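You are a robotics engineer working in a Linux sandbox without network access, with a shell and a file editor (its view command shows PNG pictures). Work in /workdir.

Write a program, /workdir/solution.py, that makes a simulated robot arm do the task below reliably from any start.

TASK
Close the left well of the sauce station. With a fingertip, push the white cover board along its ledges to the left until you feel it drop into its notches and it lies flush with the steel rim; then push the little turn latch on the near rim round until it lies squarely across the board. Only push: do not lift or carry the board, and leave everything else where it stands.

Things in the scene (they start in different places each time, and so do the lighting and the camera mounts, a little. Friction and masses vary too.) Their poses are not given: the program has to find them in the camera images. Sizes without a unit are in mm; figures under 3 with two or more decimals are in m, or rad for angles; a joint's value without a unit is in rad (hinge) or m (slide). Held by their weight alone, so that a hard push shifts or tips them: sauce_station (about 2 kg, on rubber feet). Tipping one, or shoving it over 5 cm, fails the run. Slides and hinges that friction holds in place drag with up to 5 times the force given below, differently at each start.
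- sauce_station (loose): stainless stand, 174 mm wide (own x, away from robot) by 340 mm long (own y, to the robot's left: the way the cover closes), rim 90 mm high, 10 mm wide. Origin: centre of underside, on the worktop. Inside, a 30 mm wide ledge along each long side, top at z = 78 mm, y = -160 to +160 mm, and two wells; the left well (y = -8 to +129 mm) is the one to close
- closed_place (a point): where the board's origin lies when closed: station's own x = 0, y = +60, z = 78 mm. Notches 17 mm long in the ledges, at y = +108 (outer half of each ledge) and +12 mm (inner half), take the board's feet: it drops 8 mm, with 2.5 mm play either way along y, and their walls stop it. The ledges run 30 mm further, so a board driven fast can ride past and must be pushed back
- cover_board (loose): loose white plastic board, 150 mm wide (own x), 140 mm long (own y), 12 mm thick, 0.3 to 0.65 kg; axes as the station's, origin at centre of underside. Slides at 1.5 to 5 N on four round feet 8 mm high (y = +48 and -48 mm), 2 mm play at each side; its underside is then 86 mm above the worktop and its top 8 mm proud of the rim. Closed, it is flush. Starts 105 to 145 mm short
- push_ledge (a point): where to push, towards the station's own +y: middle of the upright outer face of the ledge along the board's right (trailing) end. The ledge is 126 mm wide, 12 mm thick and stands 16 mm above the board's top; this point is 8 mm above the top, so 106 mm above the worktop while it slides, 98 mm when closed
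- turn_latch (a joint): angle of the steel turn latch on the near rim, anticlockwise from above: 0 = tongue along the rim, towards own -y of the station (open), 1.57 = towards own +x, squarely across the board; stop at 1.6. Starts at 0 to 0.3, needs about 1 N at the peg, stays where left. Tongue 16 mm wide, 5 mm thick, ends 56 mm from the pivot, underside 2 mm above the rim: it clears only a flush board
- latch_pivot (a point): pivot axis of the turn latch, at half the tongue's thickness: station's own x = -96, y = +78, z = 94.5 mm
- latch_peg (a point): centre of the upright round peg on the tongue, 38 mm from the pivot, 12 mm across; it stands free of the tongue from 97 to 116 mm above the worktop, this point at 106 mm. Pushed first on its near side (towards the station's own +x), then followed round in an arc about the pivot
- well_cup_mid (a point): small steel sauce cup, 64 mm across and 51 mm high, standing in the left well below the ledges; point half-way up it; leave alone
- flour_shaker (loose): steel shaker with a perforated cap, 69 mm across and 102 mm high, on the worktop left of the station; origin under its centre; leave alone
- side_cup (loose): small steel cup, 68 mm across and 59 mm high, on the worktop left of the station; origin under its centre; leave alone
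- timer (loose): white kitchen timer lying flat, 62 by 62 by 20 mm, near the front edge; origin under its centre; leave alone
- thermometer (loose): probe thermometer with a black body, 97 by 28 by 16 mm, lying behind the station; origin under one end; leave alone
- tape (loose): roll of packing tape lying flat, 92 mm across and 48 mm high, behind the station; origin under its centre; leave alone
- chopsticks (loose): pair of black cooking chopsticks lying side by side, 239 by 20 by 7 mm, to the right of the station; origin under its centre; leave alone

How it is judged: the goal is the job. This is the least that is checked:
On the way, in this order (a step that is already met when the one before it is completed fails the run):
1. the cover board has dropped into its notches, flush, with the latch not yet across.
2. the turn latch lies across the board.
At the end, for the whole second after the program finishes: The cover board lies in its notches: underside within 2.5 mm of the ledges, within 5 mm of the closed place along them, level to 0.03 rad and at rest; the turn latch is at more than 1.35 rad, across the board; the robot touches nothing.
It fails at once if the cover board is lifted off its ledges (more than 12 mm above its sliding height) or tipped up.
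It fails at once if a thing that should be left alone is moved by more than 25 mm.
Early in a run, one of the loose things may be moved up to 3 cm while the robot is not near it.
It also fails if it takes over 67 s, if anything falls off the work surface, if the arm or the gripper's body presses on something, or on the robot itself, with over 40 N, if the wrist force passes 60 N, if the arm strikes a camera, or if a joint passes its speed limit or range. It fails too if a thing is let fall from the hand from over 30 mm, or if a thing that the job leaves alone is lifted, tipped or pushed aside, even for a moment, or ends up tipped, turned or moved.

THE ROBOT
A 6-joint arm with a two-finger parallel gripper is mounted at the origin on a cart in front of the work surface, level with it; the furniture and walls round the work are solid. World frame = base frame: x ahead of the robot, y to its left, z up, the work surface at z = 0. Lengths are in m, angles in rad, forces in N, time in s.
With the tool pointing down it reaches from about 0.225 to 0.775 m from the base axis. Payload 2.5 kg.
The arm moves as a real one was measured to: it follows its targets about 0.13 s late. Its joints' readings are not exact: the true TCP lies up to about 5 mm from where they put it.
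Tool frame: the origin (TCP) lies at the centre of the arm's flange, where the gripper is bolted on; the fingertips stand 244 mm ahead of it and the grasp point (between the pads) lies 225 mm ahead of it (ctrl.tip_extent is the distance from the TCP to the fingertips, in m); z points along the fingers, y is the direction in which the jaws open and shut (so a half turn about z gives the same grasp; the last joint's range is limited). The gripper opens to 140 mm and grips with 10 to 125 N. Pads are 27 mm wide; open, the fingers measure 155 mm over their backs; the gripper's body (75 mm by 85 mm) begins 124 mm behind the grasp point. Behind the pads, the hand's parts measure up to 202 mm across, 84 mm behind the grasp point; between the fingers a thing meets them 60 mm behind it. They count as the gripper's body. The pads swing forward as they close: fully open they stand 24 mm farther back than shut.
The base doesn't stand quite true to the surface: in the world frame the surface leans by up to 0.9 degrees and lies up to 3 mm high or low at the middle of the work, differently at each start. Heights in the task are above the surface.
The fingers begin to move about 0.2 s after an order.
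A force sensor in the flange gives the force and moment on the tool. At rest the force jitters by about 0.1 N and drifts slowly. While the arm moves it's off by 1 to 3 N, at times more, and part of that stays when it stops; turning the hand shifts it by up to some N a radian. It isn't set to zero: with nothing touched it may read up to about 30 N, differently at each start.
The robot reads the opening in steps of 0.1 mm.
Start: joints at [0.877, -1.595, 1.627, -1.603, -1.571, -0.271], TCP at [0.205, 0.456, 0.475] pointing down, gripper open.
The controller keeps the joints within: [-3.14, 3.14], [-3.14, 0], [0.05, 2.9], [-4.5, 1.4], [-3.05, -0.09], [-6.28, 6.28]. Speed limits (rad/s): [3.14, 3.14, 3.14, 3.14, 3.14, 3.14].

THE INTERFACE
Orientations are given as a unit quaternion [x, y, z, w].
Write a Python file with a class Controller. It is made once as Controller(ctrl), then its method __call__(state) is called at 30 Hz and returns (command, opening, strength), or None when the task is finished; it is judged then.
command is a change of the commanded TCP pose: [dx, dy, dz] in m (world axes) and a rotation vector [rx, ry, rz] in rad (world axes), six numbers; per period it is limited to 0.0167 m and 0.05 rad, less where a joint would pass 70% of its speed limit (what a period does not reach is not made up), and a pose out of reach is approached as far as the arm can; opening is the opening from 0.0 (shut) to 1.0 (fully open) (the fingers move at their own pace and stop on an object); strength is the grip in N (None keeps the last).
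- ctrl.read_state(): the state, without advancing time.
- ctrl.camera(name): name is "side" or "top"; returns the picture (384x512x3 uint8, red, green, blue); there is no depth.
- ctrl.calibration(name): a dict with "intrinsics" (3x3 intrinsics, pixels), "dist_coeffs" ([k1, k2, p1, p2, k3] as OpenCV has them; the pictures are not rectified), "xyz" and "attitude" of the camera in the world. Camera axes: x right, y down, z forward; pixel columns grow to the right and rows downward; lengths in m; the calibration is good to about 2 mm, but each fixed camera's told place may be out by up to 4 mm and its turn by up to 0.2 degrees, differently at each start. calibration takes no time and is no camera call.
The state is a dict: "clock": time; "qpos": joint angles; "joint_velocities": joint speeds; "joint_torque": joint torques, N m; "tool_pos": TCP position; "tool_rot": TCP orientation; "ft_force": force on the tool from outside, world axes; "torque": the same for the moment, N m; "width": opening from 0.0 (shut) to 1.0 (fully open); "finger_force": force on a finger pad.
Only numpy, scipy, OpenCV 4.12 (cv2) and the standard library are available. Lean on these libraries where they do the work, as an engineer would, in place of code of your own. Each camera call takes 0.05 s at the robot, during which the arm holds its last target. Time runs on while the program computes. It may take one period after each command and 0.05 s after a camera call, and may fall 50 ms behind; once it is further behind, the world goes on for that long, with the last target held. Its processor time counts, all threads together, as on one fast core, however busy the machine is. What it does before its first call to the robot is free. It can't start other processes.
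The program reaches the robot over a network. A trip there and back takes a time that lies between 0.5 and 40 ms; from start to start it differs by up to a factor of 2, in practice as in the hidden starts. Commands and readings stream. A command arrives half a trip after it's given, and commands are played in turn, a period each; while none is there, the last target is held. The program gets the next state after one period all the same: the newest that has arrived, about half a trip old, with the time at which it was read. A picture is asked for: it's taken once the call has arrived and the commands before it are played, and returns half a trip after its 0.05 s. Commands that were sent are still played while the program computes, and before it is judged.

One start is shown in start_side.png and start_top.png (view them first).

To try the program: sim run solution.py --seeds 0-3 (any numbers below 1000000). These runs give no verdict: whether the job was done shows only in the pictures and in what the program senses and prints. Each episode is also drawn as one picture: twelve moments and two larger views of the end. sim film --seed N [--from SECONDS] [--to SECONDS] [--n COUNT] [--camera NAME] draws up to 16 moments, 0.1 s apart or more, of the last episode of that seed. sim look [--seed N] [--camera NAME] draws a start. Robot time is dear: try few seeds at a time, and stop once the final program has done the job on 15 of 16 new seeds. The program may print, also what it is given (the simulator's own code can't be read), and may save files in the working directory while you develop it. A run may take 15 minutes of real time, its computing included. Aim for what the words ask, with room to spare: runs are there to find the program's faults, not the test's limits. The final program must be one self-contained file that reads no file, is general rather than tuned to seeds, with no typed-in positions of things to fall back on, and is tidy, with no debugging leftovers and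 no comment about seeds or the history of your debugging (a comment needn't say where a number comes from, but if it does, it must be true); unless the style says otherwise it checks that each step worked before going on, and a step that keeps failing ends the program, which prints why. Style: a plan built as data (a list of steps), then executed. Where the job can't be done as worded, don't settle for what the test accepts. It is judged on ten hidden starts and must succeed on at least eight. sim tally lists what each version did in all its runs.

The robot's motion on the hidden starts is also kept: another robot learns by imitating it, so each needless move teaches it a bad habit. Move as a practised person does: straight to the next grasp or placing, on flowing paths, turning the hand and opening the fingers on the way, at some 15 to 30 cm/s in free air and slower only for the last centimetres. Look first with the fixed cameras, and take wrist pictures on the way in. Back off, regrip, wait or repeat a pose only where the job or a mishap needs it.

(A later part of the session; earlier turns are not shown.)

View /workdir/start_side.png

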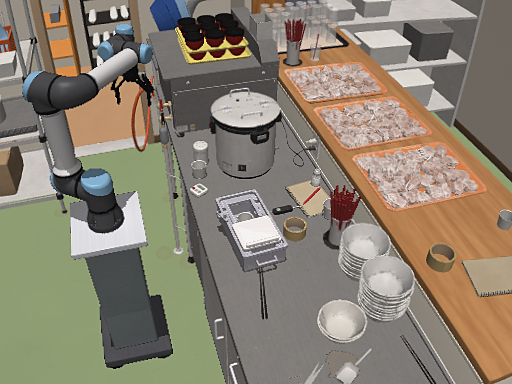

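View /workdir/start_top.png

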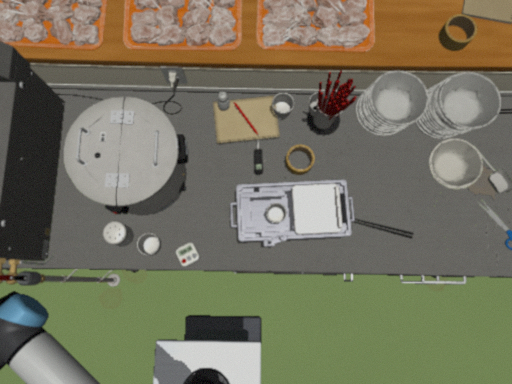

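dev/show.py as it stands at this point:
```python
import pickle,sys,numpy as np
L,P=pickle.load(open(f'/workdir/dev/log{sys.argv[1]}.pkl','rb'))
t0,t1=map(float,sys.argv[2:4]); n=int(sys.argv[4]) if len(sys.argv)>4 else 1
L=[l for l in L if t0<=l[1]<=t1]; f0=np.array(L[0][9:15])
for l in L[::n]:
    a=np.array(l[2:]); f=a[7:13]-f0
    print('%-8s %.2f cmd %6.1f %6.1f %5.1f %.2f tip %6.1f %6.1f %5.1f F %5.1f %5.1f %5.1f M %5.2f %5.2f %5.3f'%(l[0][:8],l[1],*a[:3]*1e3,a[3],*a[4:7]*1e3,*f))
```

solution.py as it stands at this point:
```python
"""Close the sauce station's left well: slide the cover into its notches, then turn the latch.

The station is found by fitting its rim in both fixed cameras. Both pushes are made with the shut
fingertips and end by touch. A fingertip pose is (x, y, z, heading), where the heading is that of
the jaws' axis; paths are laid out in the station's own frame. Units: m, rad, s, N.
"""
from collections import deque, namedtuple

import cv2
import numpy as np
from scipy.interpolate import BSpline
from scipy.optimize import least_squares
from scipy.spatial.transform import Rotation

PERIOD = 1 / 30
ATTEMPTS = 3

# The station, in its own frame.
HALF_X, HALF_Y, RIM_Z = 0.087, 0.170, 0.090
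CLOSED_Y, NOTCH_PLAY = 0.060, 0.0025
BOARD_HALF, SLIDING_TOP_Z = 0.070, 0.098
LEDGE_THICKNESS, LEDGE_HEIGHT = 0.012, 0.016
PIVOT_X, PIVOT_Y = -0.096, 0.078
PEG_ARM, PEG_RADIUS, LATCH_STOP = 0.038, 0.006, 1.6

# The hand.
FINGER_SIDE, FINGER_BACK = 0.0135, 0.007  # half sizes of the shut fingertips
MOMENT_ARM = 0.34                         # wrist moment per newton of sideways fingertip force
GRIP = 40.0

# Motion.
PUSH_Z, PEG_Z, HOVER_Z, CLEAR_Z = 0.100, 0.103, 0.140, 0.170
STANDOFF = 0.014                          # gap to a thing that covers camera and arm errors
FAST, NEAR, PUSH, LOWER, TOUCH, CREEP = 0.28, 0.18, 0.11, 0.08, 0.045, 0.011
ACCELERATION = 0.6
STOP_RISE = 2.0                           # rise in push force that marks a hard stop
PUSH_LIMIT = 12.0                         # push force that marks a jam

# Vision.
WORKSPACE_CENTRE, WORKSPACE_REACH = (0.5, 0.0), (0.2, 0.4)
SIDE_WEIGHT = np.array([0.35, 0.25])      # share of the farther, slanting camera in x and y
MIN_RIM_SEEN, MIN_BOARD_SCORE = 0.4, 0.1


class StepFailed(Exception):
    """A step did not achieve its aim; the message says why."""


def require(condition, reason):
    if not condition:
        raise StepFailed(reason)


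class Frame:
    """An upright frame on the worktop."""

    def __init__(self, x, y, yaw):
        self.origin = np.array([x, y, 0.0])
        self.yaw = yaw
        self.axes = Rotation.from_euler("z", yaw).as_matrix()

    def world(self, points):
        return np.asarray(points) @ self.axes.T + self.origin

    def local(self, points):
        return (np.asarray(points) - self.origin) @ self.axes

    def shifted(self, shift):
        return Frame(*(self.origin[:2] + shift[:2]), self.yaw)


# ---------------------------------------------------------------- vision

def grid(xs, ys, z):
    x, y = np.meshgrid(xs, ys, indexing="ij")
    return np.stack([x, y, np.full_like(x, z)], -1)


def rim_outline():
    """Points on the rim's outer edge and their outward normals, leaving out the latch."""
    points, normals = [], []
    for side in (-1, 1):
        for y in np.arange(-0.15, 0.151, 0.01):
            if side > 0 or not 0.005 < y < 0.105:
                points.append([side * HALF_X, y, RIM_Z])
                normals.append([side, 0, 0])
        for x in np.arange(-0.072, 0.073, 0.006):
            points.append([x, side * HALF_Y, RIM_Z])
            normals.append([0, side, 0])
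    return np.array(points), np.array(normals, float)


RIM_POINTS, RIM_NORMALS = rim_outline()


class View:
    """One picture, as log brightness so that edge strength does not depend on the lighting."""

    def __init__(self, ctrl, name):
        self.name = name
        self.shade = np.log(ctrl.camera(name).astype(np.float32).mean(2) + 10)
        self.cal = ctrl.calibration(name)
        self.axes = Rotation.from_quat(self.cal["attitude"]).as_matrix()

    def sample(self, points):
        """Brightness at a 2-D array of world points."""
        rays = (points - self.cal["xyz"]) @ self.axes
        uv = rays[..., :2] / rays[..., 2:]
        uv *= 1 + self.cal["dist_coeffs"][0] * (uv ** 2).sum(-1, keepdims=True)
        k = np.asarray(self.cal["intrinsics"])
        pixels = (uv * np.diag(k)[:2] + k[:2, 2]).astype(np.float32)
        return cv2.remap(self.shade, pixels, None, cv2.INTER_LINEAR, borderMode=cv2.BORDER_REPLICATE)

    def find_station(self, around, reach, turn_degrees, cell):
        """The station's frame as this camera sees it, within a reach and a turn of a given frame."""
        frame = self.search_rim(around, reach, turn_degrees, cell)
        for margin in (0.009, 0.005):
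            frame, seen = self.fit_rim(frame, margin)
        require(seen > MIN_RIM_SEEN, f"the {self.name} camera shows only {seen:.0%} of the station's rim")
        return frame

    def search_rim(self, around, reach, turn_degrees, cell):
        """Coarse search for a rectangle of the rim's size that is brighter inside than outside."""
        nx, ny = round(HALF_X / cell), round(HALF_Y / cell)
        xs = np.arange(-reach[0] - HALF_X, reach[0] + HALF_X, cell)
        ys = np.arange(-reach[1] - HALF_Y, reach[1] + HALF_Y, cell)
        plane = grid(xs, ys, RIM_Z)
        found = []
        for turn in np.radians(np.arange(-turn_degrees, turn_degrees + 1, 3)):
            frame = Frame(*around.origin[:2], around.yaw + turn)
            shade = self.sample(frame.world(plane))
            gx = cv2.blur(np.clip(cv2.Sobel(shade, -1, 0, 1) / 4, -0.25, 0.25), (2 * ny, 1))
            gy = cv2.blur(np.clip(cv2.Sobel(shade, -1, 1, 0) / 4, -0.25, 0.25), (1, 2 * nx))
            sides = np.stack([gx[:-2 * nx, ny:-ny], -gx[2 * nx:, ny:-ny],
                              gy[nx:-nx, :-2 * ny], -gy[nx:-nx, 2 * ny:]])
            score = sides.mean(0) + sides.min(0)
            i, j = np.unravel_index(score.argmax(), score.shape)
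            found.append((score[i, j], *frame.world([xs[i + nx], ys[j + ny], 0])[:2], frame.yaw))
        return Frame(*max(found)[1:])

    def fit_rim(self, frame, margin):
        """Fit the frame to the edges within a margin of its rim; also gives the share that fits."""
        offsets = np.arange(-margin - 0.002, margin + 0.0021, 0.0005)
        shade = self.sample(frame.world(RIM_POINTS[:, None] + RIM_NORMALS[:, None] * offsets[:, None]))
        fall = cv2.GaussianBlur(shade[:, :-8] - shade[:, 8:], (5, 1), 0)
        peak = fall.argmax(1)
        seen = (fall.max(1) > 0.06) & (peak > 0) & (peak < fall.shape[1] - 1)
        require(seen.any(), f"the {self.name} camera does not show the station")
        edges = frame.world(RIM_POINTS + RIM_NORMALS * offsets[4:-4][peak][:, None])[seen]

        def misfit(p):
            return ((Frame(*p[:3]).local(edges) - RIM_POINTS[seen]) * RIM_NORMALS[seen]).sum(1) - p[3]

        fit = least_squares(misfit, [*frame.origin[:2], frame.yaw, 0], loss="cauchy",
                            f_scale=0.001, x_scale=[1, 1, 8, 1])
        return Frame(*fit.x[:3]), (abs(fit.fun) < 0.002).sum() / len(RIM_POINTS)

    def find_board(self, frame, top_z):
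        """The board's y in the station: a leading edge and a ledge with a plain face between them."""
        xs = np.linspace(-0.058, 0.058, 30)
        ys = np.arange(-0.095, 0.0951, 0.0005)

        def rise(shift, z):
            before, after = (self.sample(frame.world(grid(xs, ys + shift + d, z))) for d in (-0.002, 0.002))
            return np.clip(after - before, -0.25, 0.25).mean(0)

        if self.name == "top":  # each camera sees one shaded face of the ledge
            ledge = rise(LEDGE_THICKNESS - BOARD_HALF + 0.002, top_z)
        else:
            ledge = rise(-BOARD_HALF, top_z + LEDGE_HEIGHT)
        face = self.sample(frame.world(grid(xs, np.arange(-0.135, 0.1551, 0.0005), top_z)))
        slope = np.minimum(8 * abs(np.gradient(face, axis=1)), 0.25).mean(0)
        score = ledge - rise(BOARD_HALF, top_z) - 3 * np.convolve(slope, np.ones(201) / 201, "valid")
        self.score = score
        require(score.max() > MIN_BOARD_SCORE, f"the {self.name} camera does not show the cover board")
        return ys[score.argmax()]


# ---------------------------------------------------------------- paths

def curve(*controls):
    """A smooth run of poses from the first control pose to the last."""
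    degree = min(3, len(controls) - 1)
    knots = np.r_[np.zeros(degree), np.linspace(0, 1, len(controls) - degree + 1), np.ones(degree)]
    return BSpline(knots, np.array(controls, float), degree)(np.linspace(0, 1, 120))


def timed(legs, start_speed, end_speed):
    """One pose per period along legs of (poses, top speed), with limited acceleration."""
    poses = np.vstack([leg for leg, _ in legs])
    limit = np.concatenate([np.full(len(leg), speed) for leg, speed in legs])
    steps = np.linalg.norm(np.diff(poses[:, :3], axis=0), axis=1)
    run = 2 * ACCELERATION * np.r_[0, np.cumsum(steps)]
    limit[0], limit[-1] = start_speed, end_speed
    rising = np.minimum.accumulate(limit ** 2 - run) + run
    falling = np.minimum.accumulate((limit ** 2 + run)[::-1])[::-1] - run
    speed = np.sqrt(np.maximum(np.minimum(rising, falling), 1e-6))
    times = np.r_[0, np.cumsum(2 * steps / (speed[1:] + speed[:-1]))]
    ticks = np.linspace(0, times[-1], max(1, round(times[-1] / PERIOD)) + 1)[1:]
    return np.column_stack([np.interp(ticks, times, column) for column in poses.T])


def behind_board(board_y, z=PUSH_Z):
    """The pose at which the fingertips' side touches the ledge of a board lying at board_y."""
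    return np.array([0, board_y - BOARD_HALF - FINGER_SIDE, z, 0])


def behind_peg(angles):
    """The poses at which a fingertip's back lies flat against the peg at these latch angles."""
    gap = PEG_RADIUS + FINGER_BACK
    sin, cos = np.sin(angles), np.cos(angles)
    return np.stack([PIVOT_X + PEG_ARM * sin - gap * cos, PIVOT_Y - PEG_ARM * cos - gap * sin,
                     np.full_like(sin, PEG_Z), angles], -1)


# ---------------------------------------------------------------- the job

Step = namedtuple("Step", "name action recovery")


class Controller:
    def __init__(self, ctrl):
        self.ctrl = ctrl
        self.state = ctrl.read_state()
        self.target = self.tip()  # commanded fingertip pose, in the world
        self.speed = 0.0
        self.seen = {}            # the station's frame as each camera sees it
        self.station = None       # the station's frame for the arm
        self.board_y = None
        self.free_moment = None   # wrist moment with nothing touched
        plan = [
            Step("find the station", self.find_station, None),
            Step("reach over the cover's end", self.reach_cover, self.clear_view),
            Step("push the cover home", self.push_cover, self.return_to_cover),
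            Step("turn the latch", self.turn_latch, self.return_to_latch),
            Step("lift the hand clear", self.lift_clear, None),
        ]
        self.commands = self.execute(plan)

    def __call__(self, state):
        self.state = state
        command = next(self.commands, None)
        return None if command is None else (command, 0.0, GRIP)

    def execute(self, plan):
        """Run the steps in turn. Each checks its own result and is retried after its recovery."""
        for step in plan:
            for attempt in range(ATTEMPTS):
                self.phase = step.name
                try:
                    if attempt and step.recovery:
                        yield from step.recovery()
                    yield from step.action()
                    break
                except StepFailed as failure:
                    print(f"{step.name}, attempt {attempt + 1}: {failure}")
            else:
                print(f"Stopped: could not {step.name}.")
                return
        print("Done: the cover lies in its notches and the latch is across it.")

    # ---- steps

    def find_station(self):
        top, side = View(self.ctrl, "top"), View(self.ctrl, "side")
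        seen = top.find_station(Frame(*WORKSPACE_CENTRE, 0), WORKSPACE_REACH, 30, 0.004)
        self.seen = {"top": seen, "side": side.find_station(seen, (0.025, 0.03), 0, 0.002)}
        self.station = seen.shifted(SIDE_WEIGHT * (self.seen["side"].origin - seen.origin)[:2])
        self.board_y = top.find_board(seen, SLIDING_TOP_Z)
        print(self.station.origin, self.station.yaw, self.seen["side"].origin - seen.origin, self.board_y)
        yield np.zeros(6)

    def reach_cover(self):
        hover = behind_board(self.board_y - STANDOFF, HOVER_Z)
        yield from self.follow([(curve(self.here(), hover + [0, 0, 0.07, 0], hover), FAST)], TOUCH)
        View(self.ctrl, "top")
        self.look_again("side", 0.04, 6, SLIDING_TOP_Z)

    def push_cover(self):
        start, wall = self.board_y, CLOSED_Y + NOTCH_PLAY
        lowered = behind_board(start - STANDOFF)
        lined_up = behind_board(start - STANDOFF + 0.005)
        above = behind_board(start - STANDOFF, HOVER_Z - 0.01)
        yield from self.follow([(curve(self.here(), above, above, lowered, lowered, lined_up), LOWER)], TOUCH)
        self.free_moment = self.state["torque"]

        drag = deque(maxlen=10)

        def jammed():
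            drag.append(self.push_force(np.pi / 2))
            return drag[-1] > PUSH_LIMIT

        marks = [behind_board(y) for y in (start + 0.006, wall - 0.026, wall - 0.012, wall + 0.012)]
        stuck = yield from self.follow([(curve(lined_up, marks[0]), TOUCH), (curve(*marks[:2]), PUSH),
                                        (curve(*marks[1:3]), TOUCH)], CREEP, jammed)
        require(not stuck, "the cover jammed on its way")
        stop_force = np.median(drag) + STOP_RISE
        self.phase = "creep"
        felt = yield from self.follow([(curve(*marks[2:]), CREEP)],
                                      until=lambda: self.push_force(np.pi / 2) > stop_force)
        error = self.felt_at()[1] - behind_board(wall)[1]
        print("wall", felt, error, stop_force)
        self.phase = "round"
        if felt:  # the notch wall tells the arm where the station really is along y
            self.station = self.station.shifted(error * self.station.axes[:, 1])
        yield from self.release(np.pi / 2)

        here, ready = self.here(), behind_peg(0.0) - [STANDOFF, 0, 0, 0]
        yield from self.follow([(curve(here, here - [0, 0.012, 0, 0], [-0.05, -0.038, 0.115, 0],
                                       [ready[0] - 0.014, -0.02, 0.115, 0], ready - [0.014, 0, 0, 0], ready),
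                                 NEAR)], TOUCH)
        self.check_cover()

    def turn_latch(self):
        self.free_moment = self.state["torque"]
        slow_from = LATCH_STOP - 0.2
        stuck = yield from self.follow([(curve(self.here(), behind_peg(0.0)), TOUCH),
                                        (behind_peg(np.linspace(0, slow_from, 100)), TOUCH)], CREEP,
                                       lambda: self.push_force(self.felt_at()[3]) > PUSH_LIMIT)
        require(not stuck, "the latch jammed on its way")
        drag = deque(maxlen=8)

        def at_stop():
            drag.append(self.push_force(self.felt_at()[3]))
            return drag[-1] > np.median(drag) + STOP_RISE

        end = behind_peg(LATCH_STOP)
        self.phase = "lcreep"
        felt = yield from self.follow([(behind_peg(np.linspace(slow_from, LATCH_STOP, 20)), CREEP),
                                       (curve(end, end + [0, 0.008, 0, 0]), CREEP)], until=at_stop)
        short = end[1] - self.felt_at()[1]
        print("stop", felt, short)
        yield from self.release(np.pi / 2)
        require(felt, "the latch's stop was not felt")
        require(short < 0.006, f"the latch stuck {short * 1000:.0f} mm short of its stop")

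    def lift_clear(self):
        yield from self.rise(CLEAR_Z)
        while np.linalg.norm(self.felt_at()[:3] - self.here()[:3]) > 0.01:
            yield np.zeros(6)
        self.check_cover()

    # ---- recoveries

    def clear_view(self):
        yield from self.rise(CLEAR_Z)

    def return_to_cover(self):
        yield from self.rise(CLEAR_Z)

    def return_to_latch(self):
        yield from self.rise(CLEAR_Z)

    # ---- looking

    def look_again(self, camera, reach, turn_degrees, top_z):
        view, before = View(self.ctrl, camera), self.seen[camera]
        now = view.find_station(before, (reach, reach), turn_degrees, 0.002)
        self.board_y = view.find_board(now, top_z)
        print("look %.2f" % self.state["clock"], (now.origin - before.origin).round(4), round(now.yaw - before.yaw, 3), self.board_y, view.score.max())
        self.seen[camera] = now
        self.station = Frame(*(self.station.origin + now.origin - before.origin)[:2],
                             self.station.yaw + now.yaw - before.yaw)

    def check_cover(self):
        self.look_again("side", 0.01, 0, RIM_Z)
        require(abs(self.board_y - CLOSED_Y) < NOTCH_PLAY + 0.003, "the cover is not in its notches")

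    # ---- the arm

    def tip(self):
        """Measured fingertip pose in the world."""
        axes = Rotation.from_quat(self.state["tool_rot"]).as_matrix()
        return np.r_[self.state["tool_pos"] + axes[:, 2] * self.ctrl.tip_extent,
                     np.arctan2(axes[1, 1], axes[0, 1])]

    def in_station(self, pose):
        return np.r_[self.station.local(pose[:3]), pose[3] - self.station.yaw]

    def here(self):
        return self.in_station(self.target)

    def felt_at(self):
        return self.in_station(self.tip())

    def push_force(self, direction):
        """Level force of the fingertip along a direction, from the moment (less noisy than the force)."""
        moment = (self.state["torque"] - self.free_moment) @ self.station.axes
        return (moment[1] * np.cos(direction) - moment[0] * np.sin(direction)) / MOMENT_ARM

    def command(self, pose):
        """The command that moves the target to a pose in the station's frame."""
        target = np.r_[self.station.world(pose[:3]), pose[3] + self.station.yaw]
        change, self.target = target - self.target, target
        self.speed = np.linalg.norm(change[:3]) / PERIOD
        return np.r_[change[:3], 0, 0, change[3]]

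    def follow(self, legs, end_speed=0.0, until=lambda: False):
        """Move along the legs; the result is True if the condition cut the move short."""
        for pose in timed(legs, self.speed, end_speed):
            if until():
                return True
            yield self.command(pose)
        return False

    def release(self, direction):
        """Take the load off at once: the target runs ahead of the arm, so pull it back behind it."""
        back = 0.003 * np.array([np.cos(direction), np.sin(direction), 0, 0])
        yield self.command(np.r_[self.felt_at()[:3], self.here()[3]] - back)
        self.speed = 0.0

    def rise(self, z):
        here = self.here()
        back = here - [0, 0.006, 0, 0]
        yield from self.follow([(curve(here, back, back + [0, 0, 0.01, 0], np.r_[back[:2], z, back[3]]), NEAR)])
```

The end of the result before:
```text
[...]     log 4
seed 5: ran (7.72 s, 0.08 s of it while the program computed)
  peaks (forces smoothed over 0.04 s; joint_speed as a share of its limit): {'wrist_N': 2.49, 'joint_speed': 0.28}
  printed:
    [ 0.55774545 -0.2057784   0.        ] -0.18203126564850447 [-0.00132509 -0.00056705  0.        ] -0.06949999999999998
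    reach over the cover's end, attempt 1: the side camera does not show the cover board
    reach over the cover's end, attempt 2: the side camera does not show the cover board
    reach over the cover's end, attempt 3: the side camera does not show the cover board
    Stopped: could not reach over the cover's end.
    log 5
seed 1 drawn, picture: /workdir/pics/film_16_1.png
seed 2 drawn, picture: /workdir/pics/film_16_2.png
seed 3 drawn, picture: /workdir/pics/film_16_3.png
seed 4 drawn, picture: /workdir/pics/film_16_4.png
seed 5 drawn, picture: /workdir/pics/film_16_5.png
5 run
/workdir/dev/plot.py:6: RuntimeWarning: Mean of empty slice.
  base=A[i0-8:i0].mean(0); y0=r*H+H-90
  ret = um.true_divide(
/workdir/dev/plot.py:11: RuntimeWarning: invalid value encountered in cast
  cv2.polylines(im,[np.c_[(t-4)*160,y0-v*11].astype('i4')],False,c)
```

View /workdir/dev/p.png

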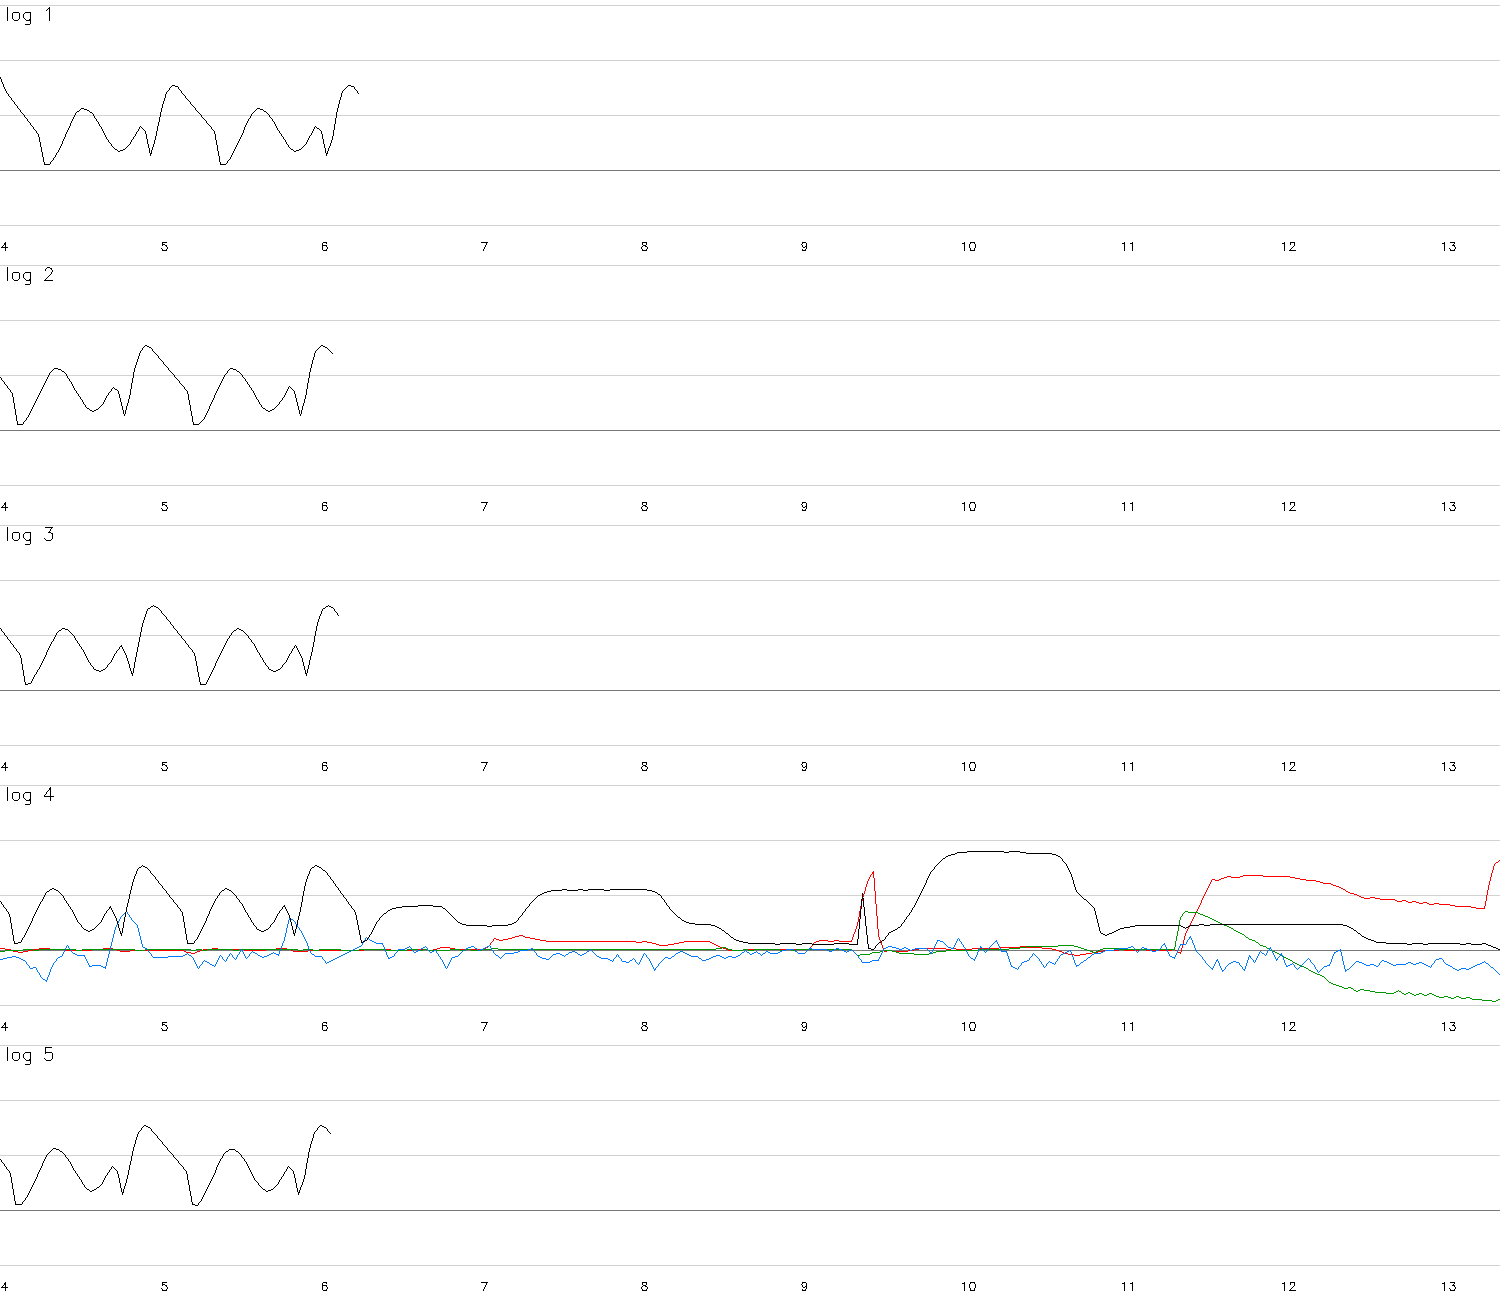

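```bash
cd /workdir; cat > dev/t3.py <<'E'
import sys,pickle; sys.path.insert(0,'.')
import solution; from solution import *
solution.MIN_BOARD_SCORE=-9; solution.MIN_RIM_SEEN=0
class C:
    def __init__(s,p): s.p=p
    def camera(s,n): return s.p[2]
    def calibration(s,n): return s.p[3]
V=lambda p:View(C(p),p[0])
if __name__=='__main__':
  rows=[]
  for k in range(1,6):
    L,P=pickle.load(open(f'dev/log{k}.pkl','rb')); top,side=V(P[0]),V(P[1])
    ft=top.find_station(Frame(.5,0,0),(.2,.4),30,.004); fs=side.find_station(ft,(.025,.03),0,.002)
    print(k,top.find_board(ft,.098)); r=[]
    for p,f in((P[2],ft),(P[3],fs)):
        v=V(p); g=v.find_station(f,(.04,.04),6,.003); y=v.find_board(g,.098)
        print('  ',p[0],(g.origin-f.origin).round(4),round(g.yaw-f.yaw,4),round(v.fit_rim(g,.005)[1],2),round(y,4),v.score.max().round(2))
        r.append((np.exp(v.sample(f.world(grid(np.arange(.12,-.12,-.0008),np.arange(.22,-.22,-.0008),.098))))-10).astype('u1'))
    rows.append(np.hstack(r))
  cv2.imwrite('dev/a.png',np.vstack(rows))
E
python3 dev/t3.py; python3 dev/show.py 4 11.2 13.7 2
```

View /workdir/dev/a.png

```text
1 -0.06949999999999998
   top [-0.0004 -0.0008  0.    ] -0.002 0.75 -0.0665 0.17
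   side [-0.     -0.0007  0.    ] -0.0027 0.59 -0.0895 -0.04
2 -0.06949999999999998
   top [-0.001   0.0177  0.    ] -0.0001 0.63 -0.087 0.23
   side [0.0007 0.0001 0.    ] -0.006 0.82 -0.069 0.02
3 -0.05649999999999997
   top [0.0047 0.0186 0.    ] -0.0019 0.58 -0.075 0.21
   side [-0.0002 -0.0007  0.    ] -0.002 0.67 -0.0585 0.06
4 -0.07149999999999998
   top [ 0.0002 -0.0001  0.    ] 0.0006 0.72 -0.072 0.2
   side [0.0003 0.     0.    ] 0.0044 0.67 -0.071 0.1
5 -0.06949999999999998
   top [-0.     -0.0005  0.    ] -0.0007 0.75 -0.0705 0.16
   side [ 0.0003 -0.0012  0.    ] -0.0058 0.65 -0.072 0.03
turn the 11.21 cmd -103.5   38.5 103.0 0.14 tip -111.2   39.8 103.0 F   0.0   0.0   0.0 M  0.00  0.00 0.000
turn the 11.28 cmd -100.5   38.1 103.0 0.22 tip -108.2   39.5 103.0 F   0.2   0.0   0.7 M -0.01  0.00 0.006
turn the 11.34 cmd  -97.5   37.9 103.0 0.29 tip -105.3   38.9 103.0 F  -0.6  -0.2  -0.6 M -0.03 -0.01 0.013
turn the 11.41 cmd  -94.5   37.9 103.0 0.37 tip -102.5   38.3 102.9 F  -3.1  -0.7   0.6 M -0.49  1.19 0.009
turn the 11.47 cmd  -91.4   38.1 103.0 0.44 tip  -99.6   37.8 103.0 F  -1.3  -2.3  -0.0 M -1.16  1.14 0.009
turn the 11.54 cmd  -88.4   38.6 103.0 0.52 tip  -96.6   37.4 103.0 F  -2.5  -4.6  -1.1 M -1.85  1.02 -0.007
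turn the 11.61 cmd  -85.5   39.2 103.0 0.59 tip  -93.6   37.2 103.0 F  -1.6  -6.3  -0.7 M -2.18  0.85 -0.009
turn the 11.68 cmd  -82.6   40.1 103.0 0.67 tip  -90.5   37.5 103.0 F   0.9  -7.0  -1.2 M -2.28  0.70 -0.004
turn the 11.74 cmd  -79.8   41.3 103.0 0.75 tip  -87.5   38.0 103.0 F   0.1  -6.0  -1.0 M -2.26  0.53 0.006
turn the 11.81 cmd  -77.1   42.6 103.0 0.82 tip  -84.5   38.8 103.0 F   1.6  -6.9  -0.4 M -2.30  0.32 0.010
turn the 11.88 cmd  -74.4   44.1 103.0 0.90 tip  -81.6   39.8 103.1 F   0.7  -8.3   0.0 M -2.33  0.14 0.006
turn the 11.94 cmd  -72.0   45.8 103.0 0.97 tip  -78.8   40.9 103.1 F   2.8  -7.7   0.4 M -2.30 -0.03 0.022
turn the 12.01 cmd  -69.6   47.7 103.0 1.05 tip  -76.1   42.3 103.1 F   3.9  -8.3  -0.2 M -2.29 -0.18 0.028
turn the 12.07 cmd  -67.4   49.8 103.0 1.12 tip  -73.4   43.9 103.1 F   4.3  -6.8  -1.1 M -2.24 -0.36 0.034
turn the 12.14 cmd  -65.3   52.1 103.0 1.20 tip  -70.9   45.8 103.1 F   5.3  -7.2  -1.2 M -2.21 -0.53 0.044
turn the 12.21 cmd  -63.5   54.4 103.0 1.27 tip  -68.6   47.7 103.1 F   4.9  -6.5  -1.2 M -2.16 -0.70 0.050
turn the 12.28 cmd  -61.8   57.0 103.0 1.35 tip  -66.4   49.9 103.2 F   6.6  -4.7  -1.4 M -2.08 -0.86 0.053
turn the 12.34 cmd  -60.8   58.7 103.0 1.40 tip  -64.3   52.2 103.2 F   7.6  -5.5  -0.1 M -2.02 -1.08 0.058
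lcreep   12.41 cmd  -60.4   59.5 103.0 1.42 tip  -62.5   54.6 103.2 F   7.8  -5.6  -1.8 M -1.87 -1.21 0.069
lcreep   12.47 cmd  -60.0   60.1 103.0 1.44 tip  -61.2   56.7 103.2 F   8.2  -4.8  -0.9 M -1.73 -1.29 0.074
lcreep   12.54 cmd  -59.7   60.8 103.0 1.46 tip  -60.4   58.1 103.2 F   8.4  -4.7  -1.3 M -1.61 -1.25 0.085
lcreep   12.61 cmd  -59.4   61.5 103.0 1.48 tip  -59.9   59.0 103.2 F   8.3  -3.4  -1.3 M -1.60 -1.33 0.084
lcreep   12.68 cmd  -59.1   62.1 103.0 1.49 tip  -59.5   59.7 103.2 F   8.8  -3.2  -1.0 M -1.58 -1.36 0.082
lcreep   12.74 cmd  -58.8   62.8 103.0 1.51 tip  -59.2   60.4 103.2 F   7.4  -3.6  -1.2 M -1.51 -1.26 0.083
lcreep   12.81 cmd  -58.6   63.5 103.0 1.53 tip  -58.9   61.1 103.2 F   8.8  -3.8  -1.0 M -1.50 -1.33 0.088
lcreep   12.88 cmd  -58.3   64.1 103.0 1.55 tip  -58.6   61.8 103.2 F   8.7  -3.3  -1.0 M -1.47 -1.36 0.090
lcreep   12.94 cmd  -58.1   64.8 103.0 1.57 tip  -58.3   62.4 103.2 F   8.0  -3.9  -1.5 M -1.43 -1.35 0.090
lcreep   13.01 cmd  -57.8   65.5 103.0 1.58 tip  -58.0   63.1 103.3 F   9.4  -3.1  -0.7 M -1.43 -1.47 0.092
lcreep   13.07 cmd  -57.6   66.2 103.0 1.60 tip  -57.7   63.8 103.3 F   9.2  -2.8  -1.5 M -1.40 -1.50 0.101
lcreep   13.14 cmd  -57.6   66.9 103.0 1.60 tip  -57.5   64.5 103.3 F   9.2  -2.8  -1.5 M -1.36 -1.51 0.095
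lcreep   13.21 cmd  -57.6   67.7 103.0 1.60 tip  -57.3   65.2 103.2 F   9.6  -2.2  -1.4 M -1.32 -1.54 0.096
lcreep   13.28 cmd  -57.6   68.4 103.0 1.60 tip  -57.2   66.0 103.2 F   9.2  -2.4  -0.9 M -1.31 -1.56 0.101
lift the 13.34 cmd  -57.2   62.8 103.3 1.60 tip  -57.1   66.4 103.3 F   9.0  -6.5  -1.7 M -2.64 -1.60 0.083
lift the 13.41 cmd  -57.2   60.4 104.6 1.60 tip  -57.1   66.0 103.3 F   8.2  -1.1  -1.4 M -1.03 -1.15 0.119
lift the 13.47 cmd  -57.2   58.6 109.8 1.60 tip  -57.3   64.4 103.2 F   5.3   1.6  -0.2 M -0.01 -0.12 0.149
lift the 13.54 cmd  -57.2   57.8 118.2 1.60 tip  -57.3   62.0 104.2 F   5.4   1.4  -1.4 M -0.06 -0.13 0.153
lift the 13.61 cmd  -57.2   57.4 129.3 1.60 tip  -57.4   60.0 107.7 F   5.0   1.9  -2.0 M -0.06 -0.14 0.159
lift the 13.68 cmd  -57.2   57.3 141.6 1.60 tip  -57.4   58.6 114.2 F   3.8   2.2  -0.9 M -0.06 -0.13 0.155
```

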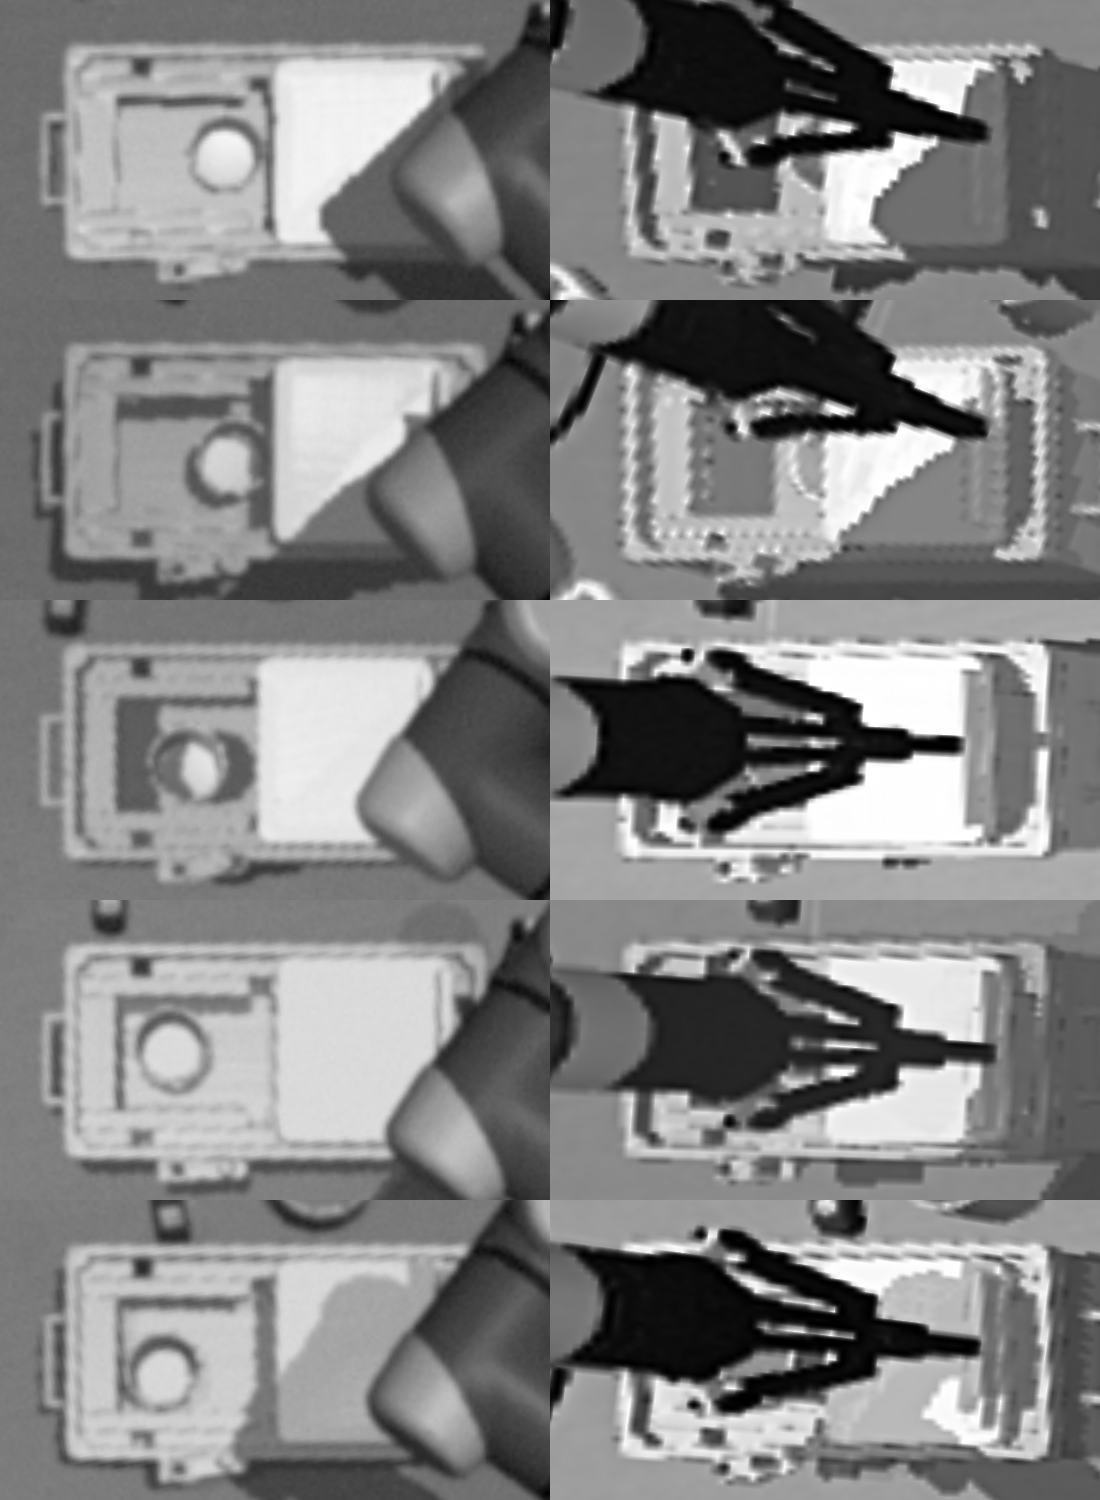

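```bash
cd /workdir; cat > dev/edit.py <<'E'
s=open('solution.py').read()
def cut(a,b,new):
    global s
    i=s.index(a); j=s.index(b,i) if b else len(s); s=s[:i]+new+s[j:]
def rep(a,b):
    global s
    assert s.count(a)==1,a; s=s.replace(a,b)
cut('    def find_station(self, around','    def search_rim','''    def find_rim(self, guess):
        """The station's frame as this camera sees it, refined from a guess good to some millimetres."""
        frame, _ = self.fit_rim(guess, 0.009)
        frame, seen = self.fit_rim(frame, 0.005)
        require(seen > MIN_RIM_SEEN, f"the {self.name} camera shows only {seen:.0%} of the station's rim")
        return frame

    def track(self, earlier, frame):
        """Where the station of an earlier view lies now, going by its left half, which the arm leaves in sight."""
        def detail(view, at, margin):
            xs = np.arange(-0.11 - margin, 0.0951 + margin, 0.002)
            ys = np.arange(0.02 - margin, 0.1951 + margin, 0.002)
            shade = view.sample(at.world(grid(xs, ys, RIM_Z)))
            return np.clip(shade - cv2.GaussianBlur(shade, (0, 0), 2.5), -0.1, 0.1)

        template, reach, found = detail(earlier, frame, 0), 0.044, []
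        for turn in np.radians(np.arange(-12, 13, 3)):
            turned = Frame(*frame.origin[:2], frame.yaw + turn)
            match = cv2.matchTemplate(detail(self, turned, reach), template, cv2.TM_CCOEFF_NORMED)
            _, score, _, (j, i) = cv2.minMaxLoc(match)
            found.append((score, *turned.world([0.002 * i - reach, 0.002 * j - reach, 0])[:2], turned.yaw))
        score, *pose = max(found)
        self.match = score
        require(score > MIN_MATCH, "the station is no longer where it was seen")
        return Frame(*pose)

''')
rep('''slope = np.minimum(8 * abs(np.gradient(face, axis=1)), 0.25).mean(0)''','''slope = np.median(np.minimum(8 * abs(np.gradient(face, axis=1)), 0.25), axis=0)''')
rep('MIN_RIM_SEEN, MIN_BOARD_SCORE = 0.4, 0.1','MIN_RIM_SEEN, MIN_MATCH, MIN_BOARD_SCORE = 0.4, 0.4, 0.08')
rep('ACCELERATION = 0.6\n','ACCELERATION, TURN_RATE = 0.6, 1.3\n')
rep('''    run = 2 * ACC''','''    turns = np.maximum(abs(np.diff(poses[:, 3])), 1e-12)
    limit[1:] = np.minimum(limit[1:], np.where(steps > 1e-9, TURN_RATE * steps / turns, np.inf))
    run = 2 * ACC''')
rep('with limited acceleration."""','with limited acceleration and turn rate."""')
cut('Step = namedtuple','    def tip(self)','''# A step is a list of actions that ends in a check, and the list to run instead if that has failed.
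Step = namedtuple("Step", "name actions retry")


class Controller:
    def __init__(self, ctrl):
        self.ctrl = ctrl
        self.state = ctrl.read_state()
        self.home = self.tip()
        self.target = self.tip()  # commanded fingertip pose, in the world
        self.speed = 0.0
        self.station = None       # the station's frame for the arm
        self.top_view = None      # the unobstructed top picture
        self.top_frame = None     # the station's frame as each camera sees it
        self.side_frame = None
        self.board_y = None
        self.wall_felt = False
        self.free_moment = None   # wrist moment with nothing touched

        push_cover = [self.lower_behind_cover, self.slide_cover, self.swing_to_latch, self.check_cover]
        plan = [
            Step("find the station", [self.survey], retry=[self.survey]),
            Step("close the cover", [self.reach_cover, self.look_again, *push_cover],
                 retry=[self.withdraw, self.survey, self.reach_cover, *push_cover]),
            Step("turn the latch", [self.turn_latch], retry=[self.lift, self.return_to_latch, self.turn_latch]),
            Step("lift the hand clear", [self.lift], retry=[self.lift]),
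        ]
        self.commands = self.execute(plan)

    def __call__(self, state):
        self.state = state
        command = next(self.commands, None)
        return None if command is None else (command, 0.0, GRIP)

    def execute(self, plan):
        """Run the plan. Actions that move are generators of commands; those that only look return None."""
        for step in plan:
            for attempt in range(ATTEMPTS):
                try:
                    for action in step.retry if attempt else step.actions:
                        self.phase = action.__name__
                        yield from action() or ()
                    break
                except StepFailed as failure:
                    print(f"Attempt {attempt + 1} to {step.name} failed: {failure}.")
            else:
                print(f"Stopped: could not {step.name}.")
                return
        print("Done: the cover lies in its notches and the latch is across it.")

    # ---- looking

    def survey(self):
        """Find the station and the board with the arm out of the way."""
        top, side = View(self.ctrl, "top"), View(self.ctrl, "side")
        self.top_view = top
        self.top_frame = top.find_rim(top.search_rim(Frame(*WORKSPACE_CENTRE, 0), WORKSPACE_REACH, 30, 0.004))
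        self.side_frame = side.find_rim(side.search_rim(self.top_frame, (0.025, 0.03), 0, 0.002))
        self.station = self.top_frame.shifted(SIDE_WEIGHT * (self.side_frame.origin - self.top_frame.origin)[:2])
        self.board_y = top.find_board(self.top_frame, SLIDING_TOP_Z)
        print("DBG", self.station.origin.round(4), round(self.station.yaw, 3), (self.side_frame.origin - self.top_frame.origin).round(4), round(self.board_y, 4))

    def look_again(self):
        """Follow the station and the board if they were moved while the arm was on its way."""
        top, before = View(self.ctrl, "top"), self.top_frame
        now = top.find_rim(top.track(self.top_view, before))
        self.board_y = top.find_board(now, SLIDING_TOP_Z)
        shift, turn = now.origin - before.origin, now.yaw - before.yaw
        self.station = self.station.shifted(shift, turn)
        self.side_frame = self.side_frame.shifted(shift, turn)
        print("DBG again", shift.round(4), round(turn, 3), round(self.board_y, 4), round(top.match, 2), top.score.max().round(2))

    def check_cover(self):
        """From the side camera's slant, a board that has not dropped seems 8 mm further on than it is."""
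        side = View(self.ctrl, "side")
        frame = side.find_rim(side.search_rim(self.side_frame, (0.01, 0.01), 0, 0.002))
        off = side.find_board(frame, RIM_Z) - CLOSED_Y
        print("DBG check", (frame.origin - self.side_frame.origin).round(4), round(off, 4), side.score.max().round(2))
        require(abs(off) < NOTCH_PLAY + 0.003, f"the cover is seen {off * 1000:+.0f} mm from its closed place")

    # ---- the cover

    def reach_cover(self):
        require(self.board_y < CLOSED_Y + 0.008, "the cover lies past its notches")
        hover = behind_board(self.board_y - STANDOFF, HOVER_Z)
        yield from self.follow([(curve(self.here(), hover + [0, 0, 0.07, 0], hover), FAST)], TOUCH)

    def lower_behind_cover(self):
        above, low = (behind_board(self.board_y - STANDOFF, z) for z in (HOVER_Z - 0.01, PUSH_Z))
        path = curve(self.here(), above, above, low, low, low + [0, 0.004, 0, 0])
        free = self.state["ft_force"][2]
        landed = yield from self.follow([(path, LOWER)], TOUCH, lambda: self.state["ft_force"][2] - free > PUSH_LIMIT)
        if landed:
            yield from self.release(UP)
        require(not landed, "the fingertips came down on something")

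    def slide_cover(self):
        """Slide the board briskly, then creep while it drops and on until the notches' walls stop it."""
        self.free_moment = self.state["torque"]
        drag = []

        def jammed():
            drag.append(self.push_force(LEFT))
            return drag[-1] > PUSH_LIMIT

        wall = CLOSED_Y + NOTCH_PLAY
        marks = np.maximum.accumulate([min(self.board_y + 0.006, wall - 0.012), wall - 0.026, wall - 0.012])
        moving, slowing, creeping = (behind_board(y) for y in marks)
        stuck = yield from self.follow([(curve(self.here(), moving), TOUCH), (curve(moving, slowing), PUSH),
                                        (curve(slowing, creeping), TOUCH)], CREEP, jammed)
        if stuck:
            yield from self.release(-LEFT)
        require(not stuck, "the cover jammed on its way")

        stop_force = np.percentile(drag, 90) + STOP_RISE
        self.wall_felt = yield from self.follow([(curve(creeping, behind_board(wall + 0.012)), CREEP)],
                                                until=lambda: self.push_force(LEFT) > stop_force)
        print("DBG wall", self.wall_felt, round(self.felt_at()[1] - behind_board(wall)[1], 4), round(stop_force, 1))
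        if self.wall_felt:  # the wall tells the arm where along y the station really is
            error = self.felt_at()[1] - behind_board(wall)[1]
            self.station = self.station.shifted(error * self.station.axes[:, 1])
        yield from self.release(-LEFT)

    # ---- the latch

    def swing_to_latch(self):
        """Round the ledge's near end and the tongue's tip, to the near side of the peg."""
        here = self.here()
        wide = LATCH_READY - [0.014, 0, 0, 0]
        path = curve(here, here - [0, 0.012, 0, 0], [-0.05, -0.038, 0.115, 0], [wide[0], -0.02, 0.115, 0],
                     wide, LATCH_READY)
        yield from self.follow([(path, NEAR)], TOUCH)

    def turn_latch(self):
        """Follow the peg round, turning the hand with it, and creep up to the latch's stop."""
        self.free_moment = self.state["torque"]
        drag = deque(maxlen=8)

        def force():
            heading = self.felt_at()[3]
            return self.push_force([np.cos(heading), np.sin(heading)])

        def at_stop():
            drag.append(force())
            return drag[-1] > np.median(drag) + STOP_RISE

        doubt = 0.005 if self.wall_felt else 0.012  # how well the stop's place is known
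        slow_from = LATCH_STOP - (doubt + 0.002) / PEG_ARM
        end = behind_peg(LATCH_STOP)
        sweep = [(curve(self.here(), behind_peg(0.0)), TOUCH), (behind_peg(np.linspace(0, slow_from, 100)), TOUCH)]
        creep = [(behind_peg(np.linspace(slow_from, LATCH_STOP, 20)), CREEP),
                 (curve(end, end + [0, doubt + 0.004, 0, 0]), CREEP)]
        stopped = yield from self.follow(sweep, CREEP, lambda: force() > PUSH_LIMIT)
        if not stopped:
            stopped = yield from self.follow(creep, until=at_stop)
        reached = self.felt_at()
        print("DBG stop", stopped, round(end[1] - reached[1], 4))
        yield from self.release(-np.array([np.cos(reached[3]), np.sin(reached[3]), 0]))
        require(stopped, "the latch's stop was not felt")
        require(end[1] - reached[1] < doubt, f"the latch stuck at about {reached[3]:.2f} rad")

    def return_to_latch(self):
        above = np.r_[LATCH_READY[:2], CLEAR_Z, 0]
        yield from self.follow([(curve(self.here(), above, above, LATCH_READY), LOWER)])

    # ---- getting clear

    def lift(self):
        """Ease off what the fingertips were pushing, and rise."""
        here = self.here()
        eased = here - 0.005 * np.array([np.cos(here[3]), np.sin(here[3]), 0, 0]) * (here[3] > 0.01)
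        yield from self.follow([(curve(here, eased, np.r_[eased[:2], CLEAR_Z, eased[3]]), NEAR)])
        require(self.felt_at()[2] > HOVER_Z, "the hand did not come clear")

    def withdraw(self):
        """Go back to the starting pose, from which both cameras see the station."""
        here = self.here()
        above = np.r_[here[:2], CLEAR_Z + 0.03, here[3]]
        yield from self.follow([(curve(here, above, above, self.in_station(self.home)), FAST)])

    # ---- the arm

''')
rep('''    def shifted(self, shift):
        return Frame(*(self.origin[:2] + shift[:2]), self.yaw)''','''    def shifted(self, shift, turn=0.0):
        return Frame(*(self.origin[:2] + shift[:2]), self.yaw + turn)''')
rep('''(moment[1] * np.cos(direction) - moment[0] * np.sin(direction))''','(moment[1] * direction[0] - moment[0] * direction[1])')
cut('    def release(',None,'''    def release(self, direction):
        """Take the load off at once: the target runs ahead of the arm, so put it just behind the fingertips."""
        yield self.command(np.r_[self.felt_at()[:3] + 0.003 * direction, self.here()[3]])
        self.speed = 0.0
''')
rep('''# ---------------------------------------------------------------- the job''','''LATCH_READY = behind_peg(0.0) - [STANDOFF, 0, 0, 0]


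# ---------------------------------------------------------------- the job''')
rep('''ATTEMPTS = 3
''','''ATTEMPTS = 3
LEFT, UP = np.array([0.0, 1.0, 0.0]), np.array([0.0, 0.0, 1.0])
''')
rep('''        eased = here - 0.005 * np.array([np.cos(here[3]), np.sin(here[3]), 0, 0]) * (here[3] > 0.01)''','''        eased = here - 0.005 * np.array([np.cos(here[3]), np.sin(here[3]), 0, 0])''')
rep('"""Ease off what the fingertips were pushing, and rise."""','"""Ease off the peg and rise."""')
open('solution.py','w').write(s)
E
python3 dev/edit.py
cat > dev/t4.py <<'E'
import sys; sys.path.insert(0,'dev')
from t3 import *
import time
solution.MIN_MATCH=0
rng=np.random.default_rng(0)
for k in sys.argv[1:]:
    L,P=pickle.load(open(f'dev/log{k}.pkl','rb')); top,side=V(P[0]),V(P[1])
    ft=top.find_rim(top.search_rim(Frame(.5,0,0),(.2,.4),30,.004)); fs=side.find_rim(side.search_rim(ft,(.025,.03),0,.002))
    y0=top.find_board(ft,.098); v=V(P[2]); out=[]
    for i in range(5):
        a=rng.uniform(0,6.28); sh=np.array([np.cos(a),np.sin(a),0])*.03*(i>0)
        v.cal=dict(P[2][3]); v.cal['xyz']=v.cal['xyz']+sh
        t=time.time(); g=v.find_rim(v.track(top,ft)); y=v.find_board(g,.098); t=time.time()-t
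        out.append(abs(g.origin-ft.origin-sh).max()*1e3)
    sc=v.score; ys=np.arange(-0.095, 0.0951, 0.0005)
    print(k,'%.1f -> %.1f'%(y0*1e3,y*1e3),'score %.2f second %.2f match %.2f seen %.2f t %.3f'%(sc.max(),sc[abs(ys-y)>.007].max(),v.match,v.fit_rim(g,.005)[1],t),np.round(out,1))
E
python3 dev/t4.py 0 1 2 3 4 5
```

```text
0 -71.0 -> -71.0 score 0.19 second 0.07 match 0.93 seen 0.78 t 0.096 [0.1 0.2 0.2 0.1 0.1]
1 -69.5 -> -67.0 score 0.23 second 0.12 match 0.97 seen 0.75 t 0.094 [0.8 0.7 0.9 0.8 0.8]
2 -69.5 -> -69.0 score 0.30 second 0.12 match 0.96 seen 0.74 t 0.093 [0.4 0.4 0.4 0.4 0.2]
3 -56.5 -> -56.0 score 0.25 second 0.07 match 0.91 seen 0.69 t 0.093 [0.6 0.5 0.5 0.6 0.4]
4 -71.5 -> -72.0 score 0.23 second 0.09 match 0.97 seen 0.73 t 0.091 [0.2 0.2 0.2 0.2 0.2]
5 -69.5 -> -70.5 score 0.21 second 0.06 match 0.89 seen 0.75 t 0.092 [0.6 0.5 0.6 0.5 0.5]
```

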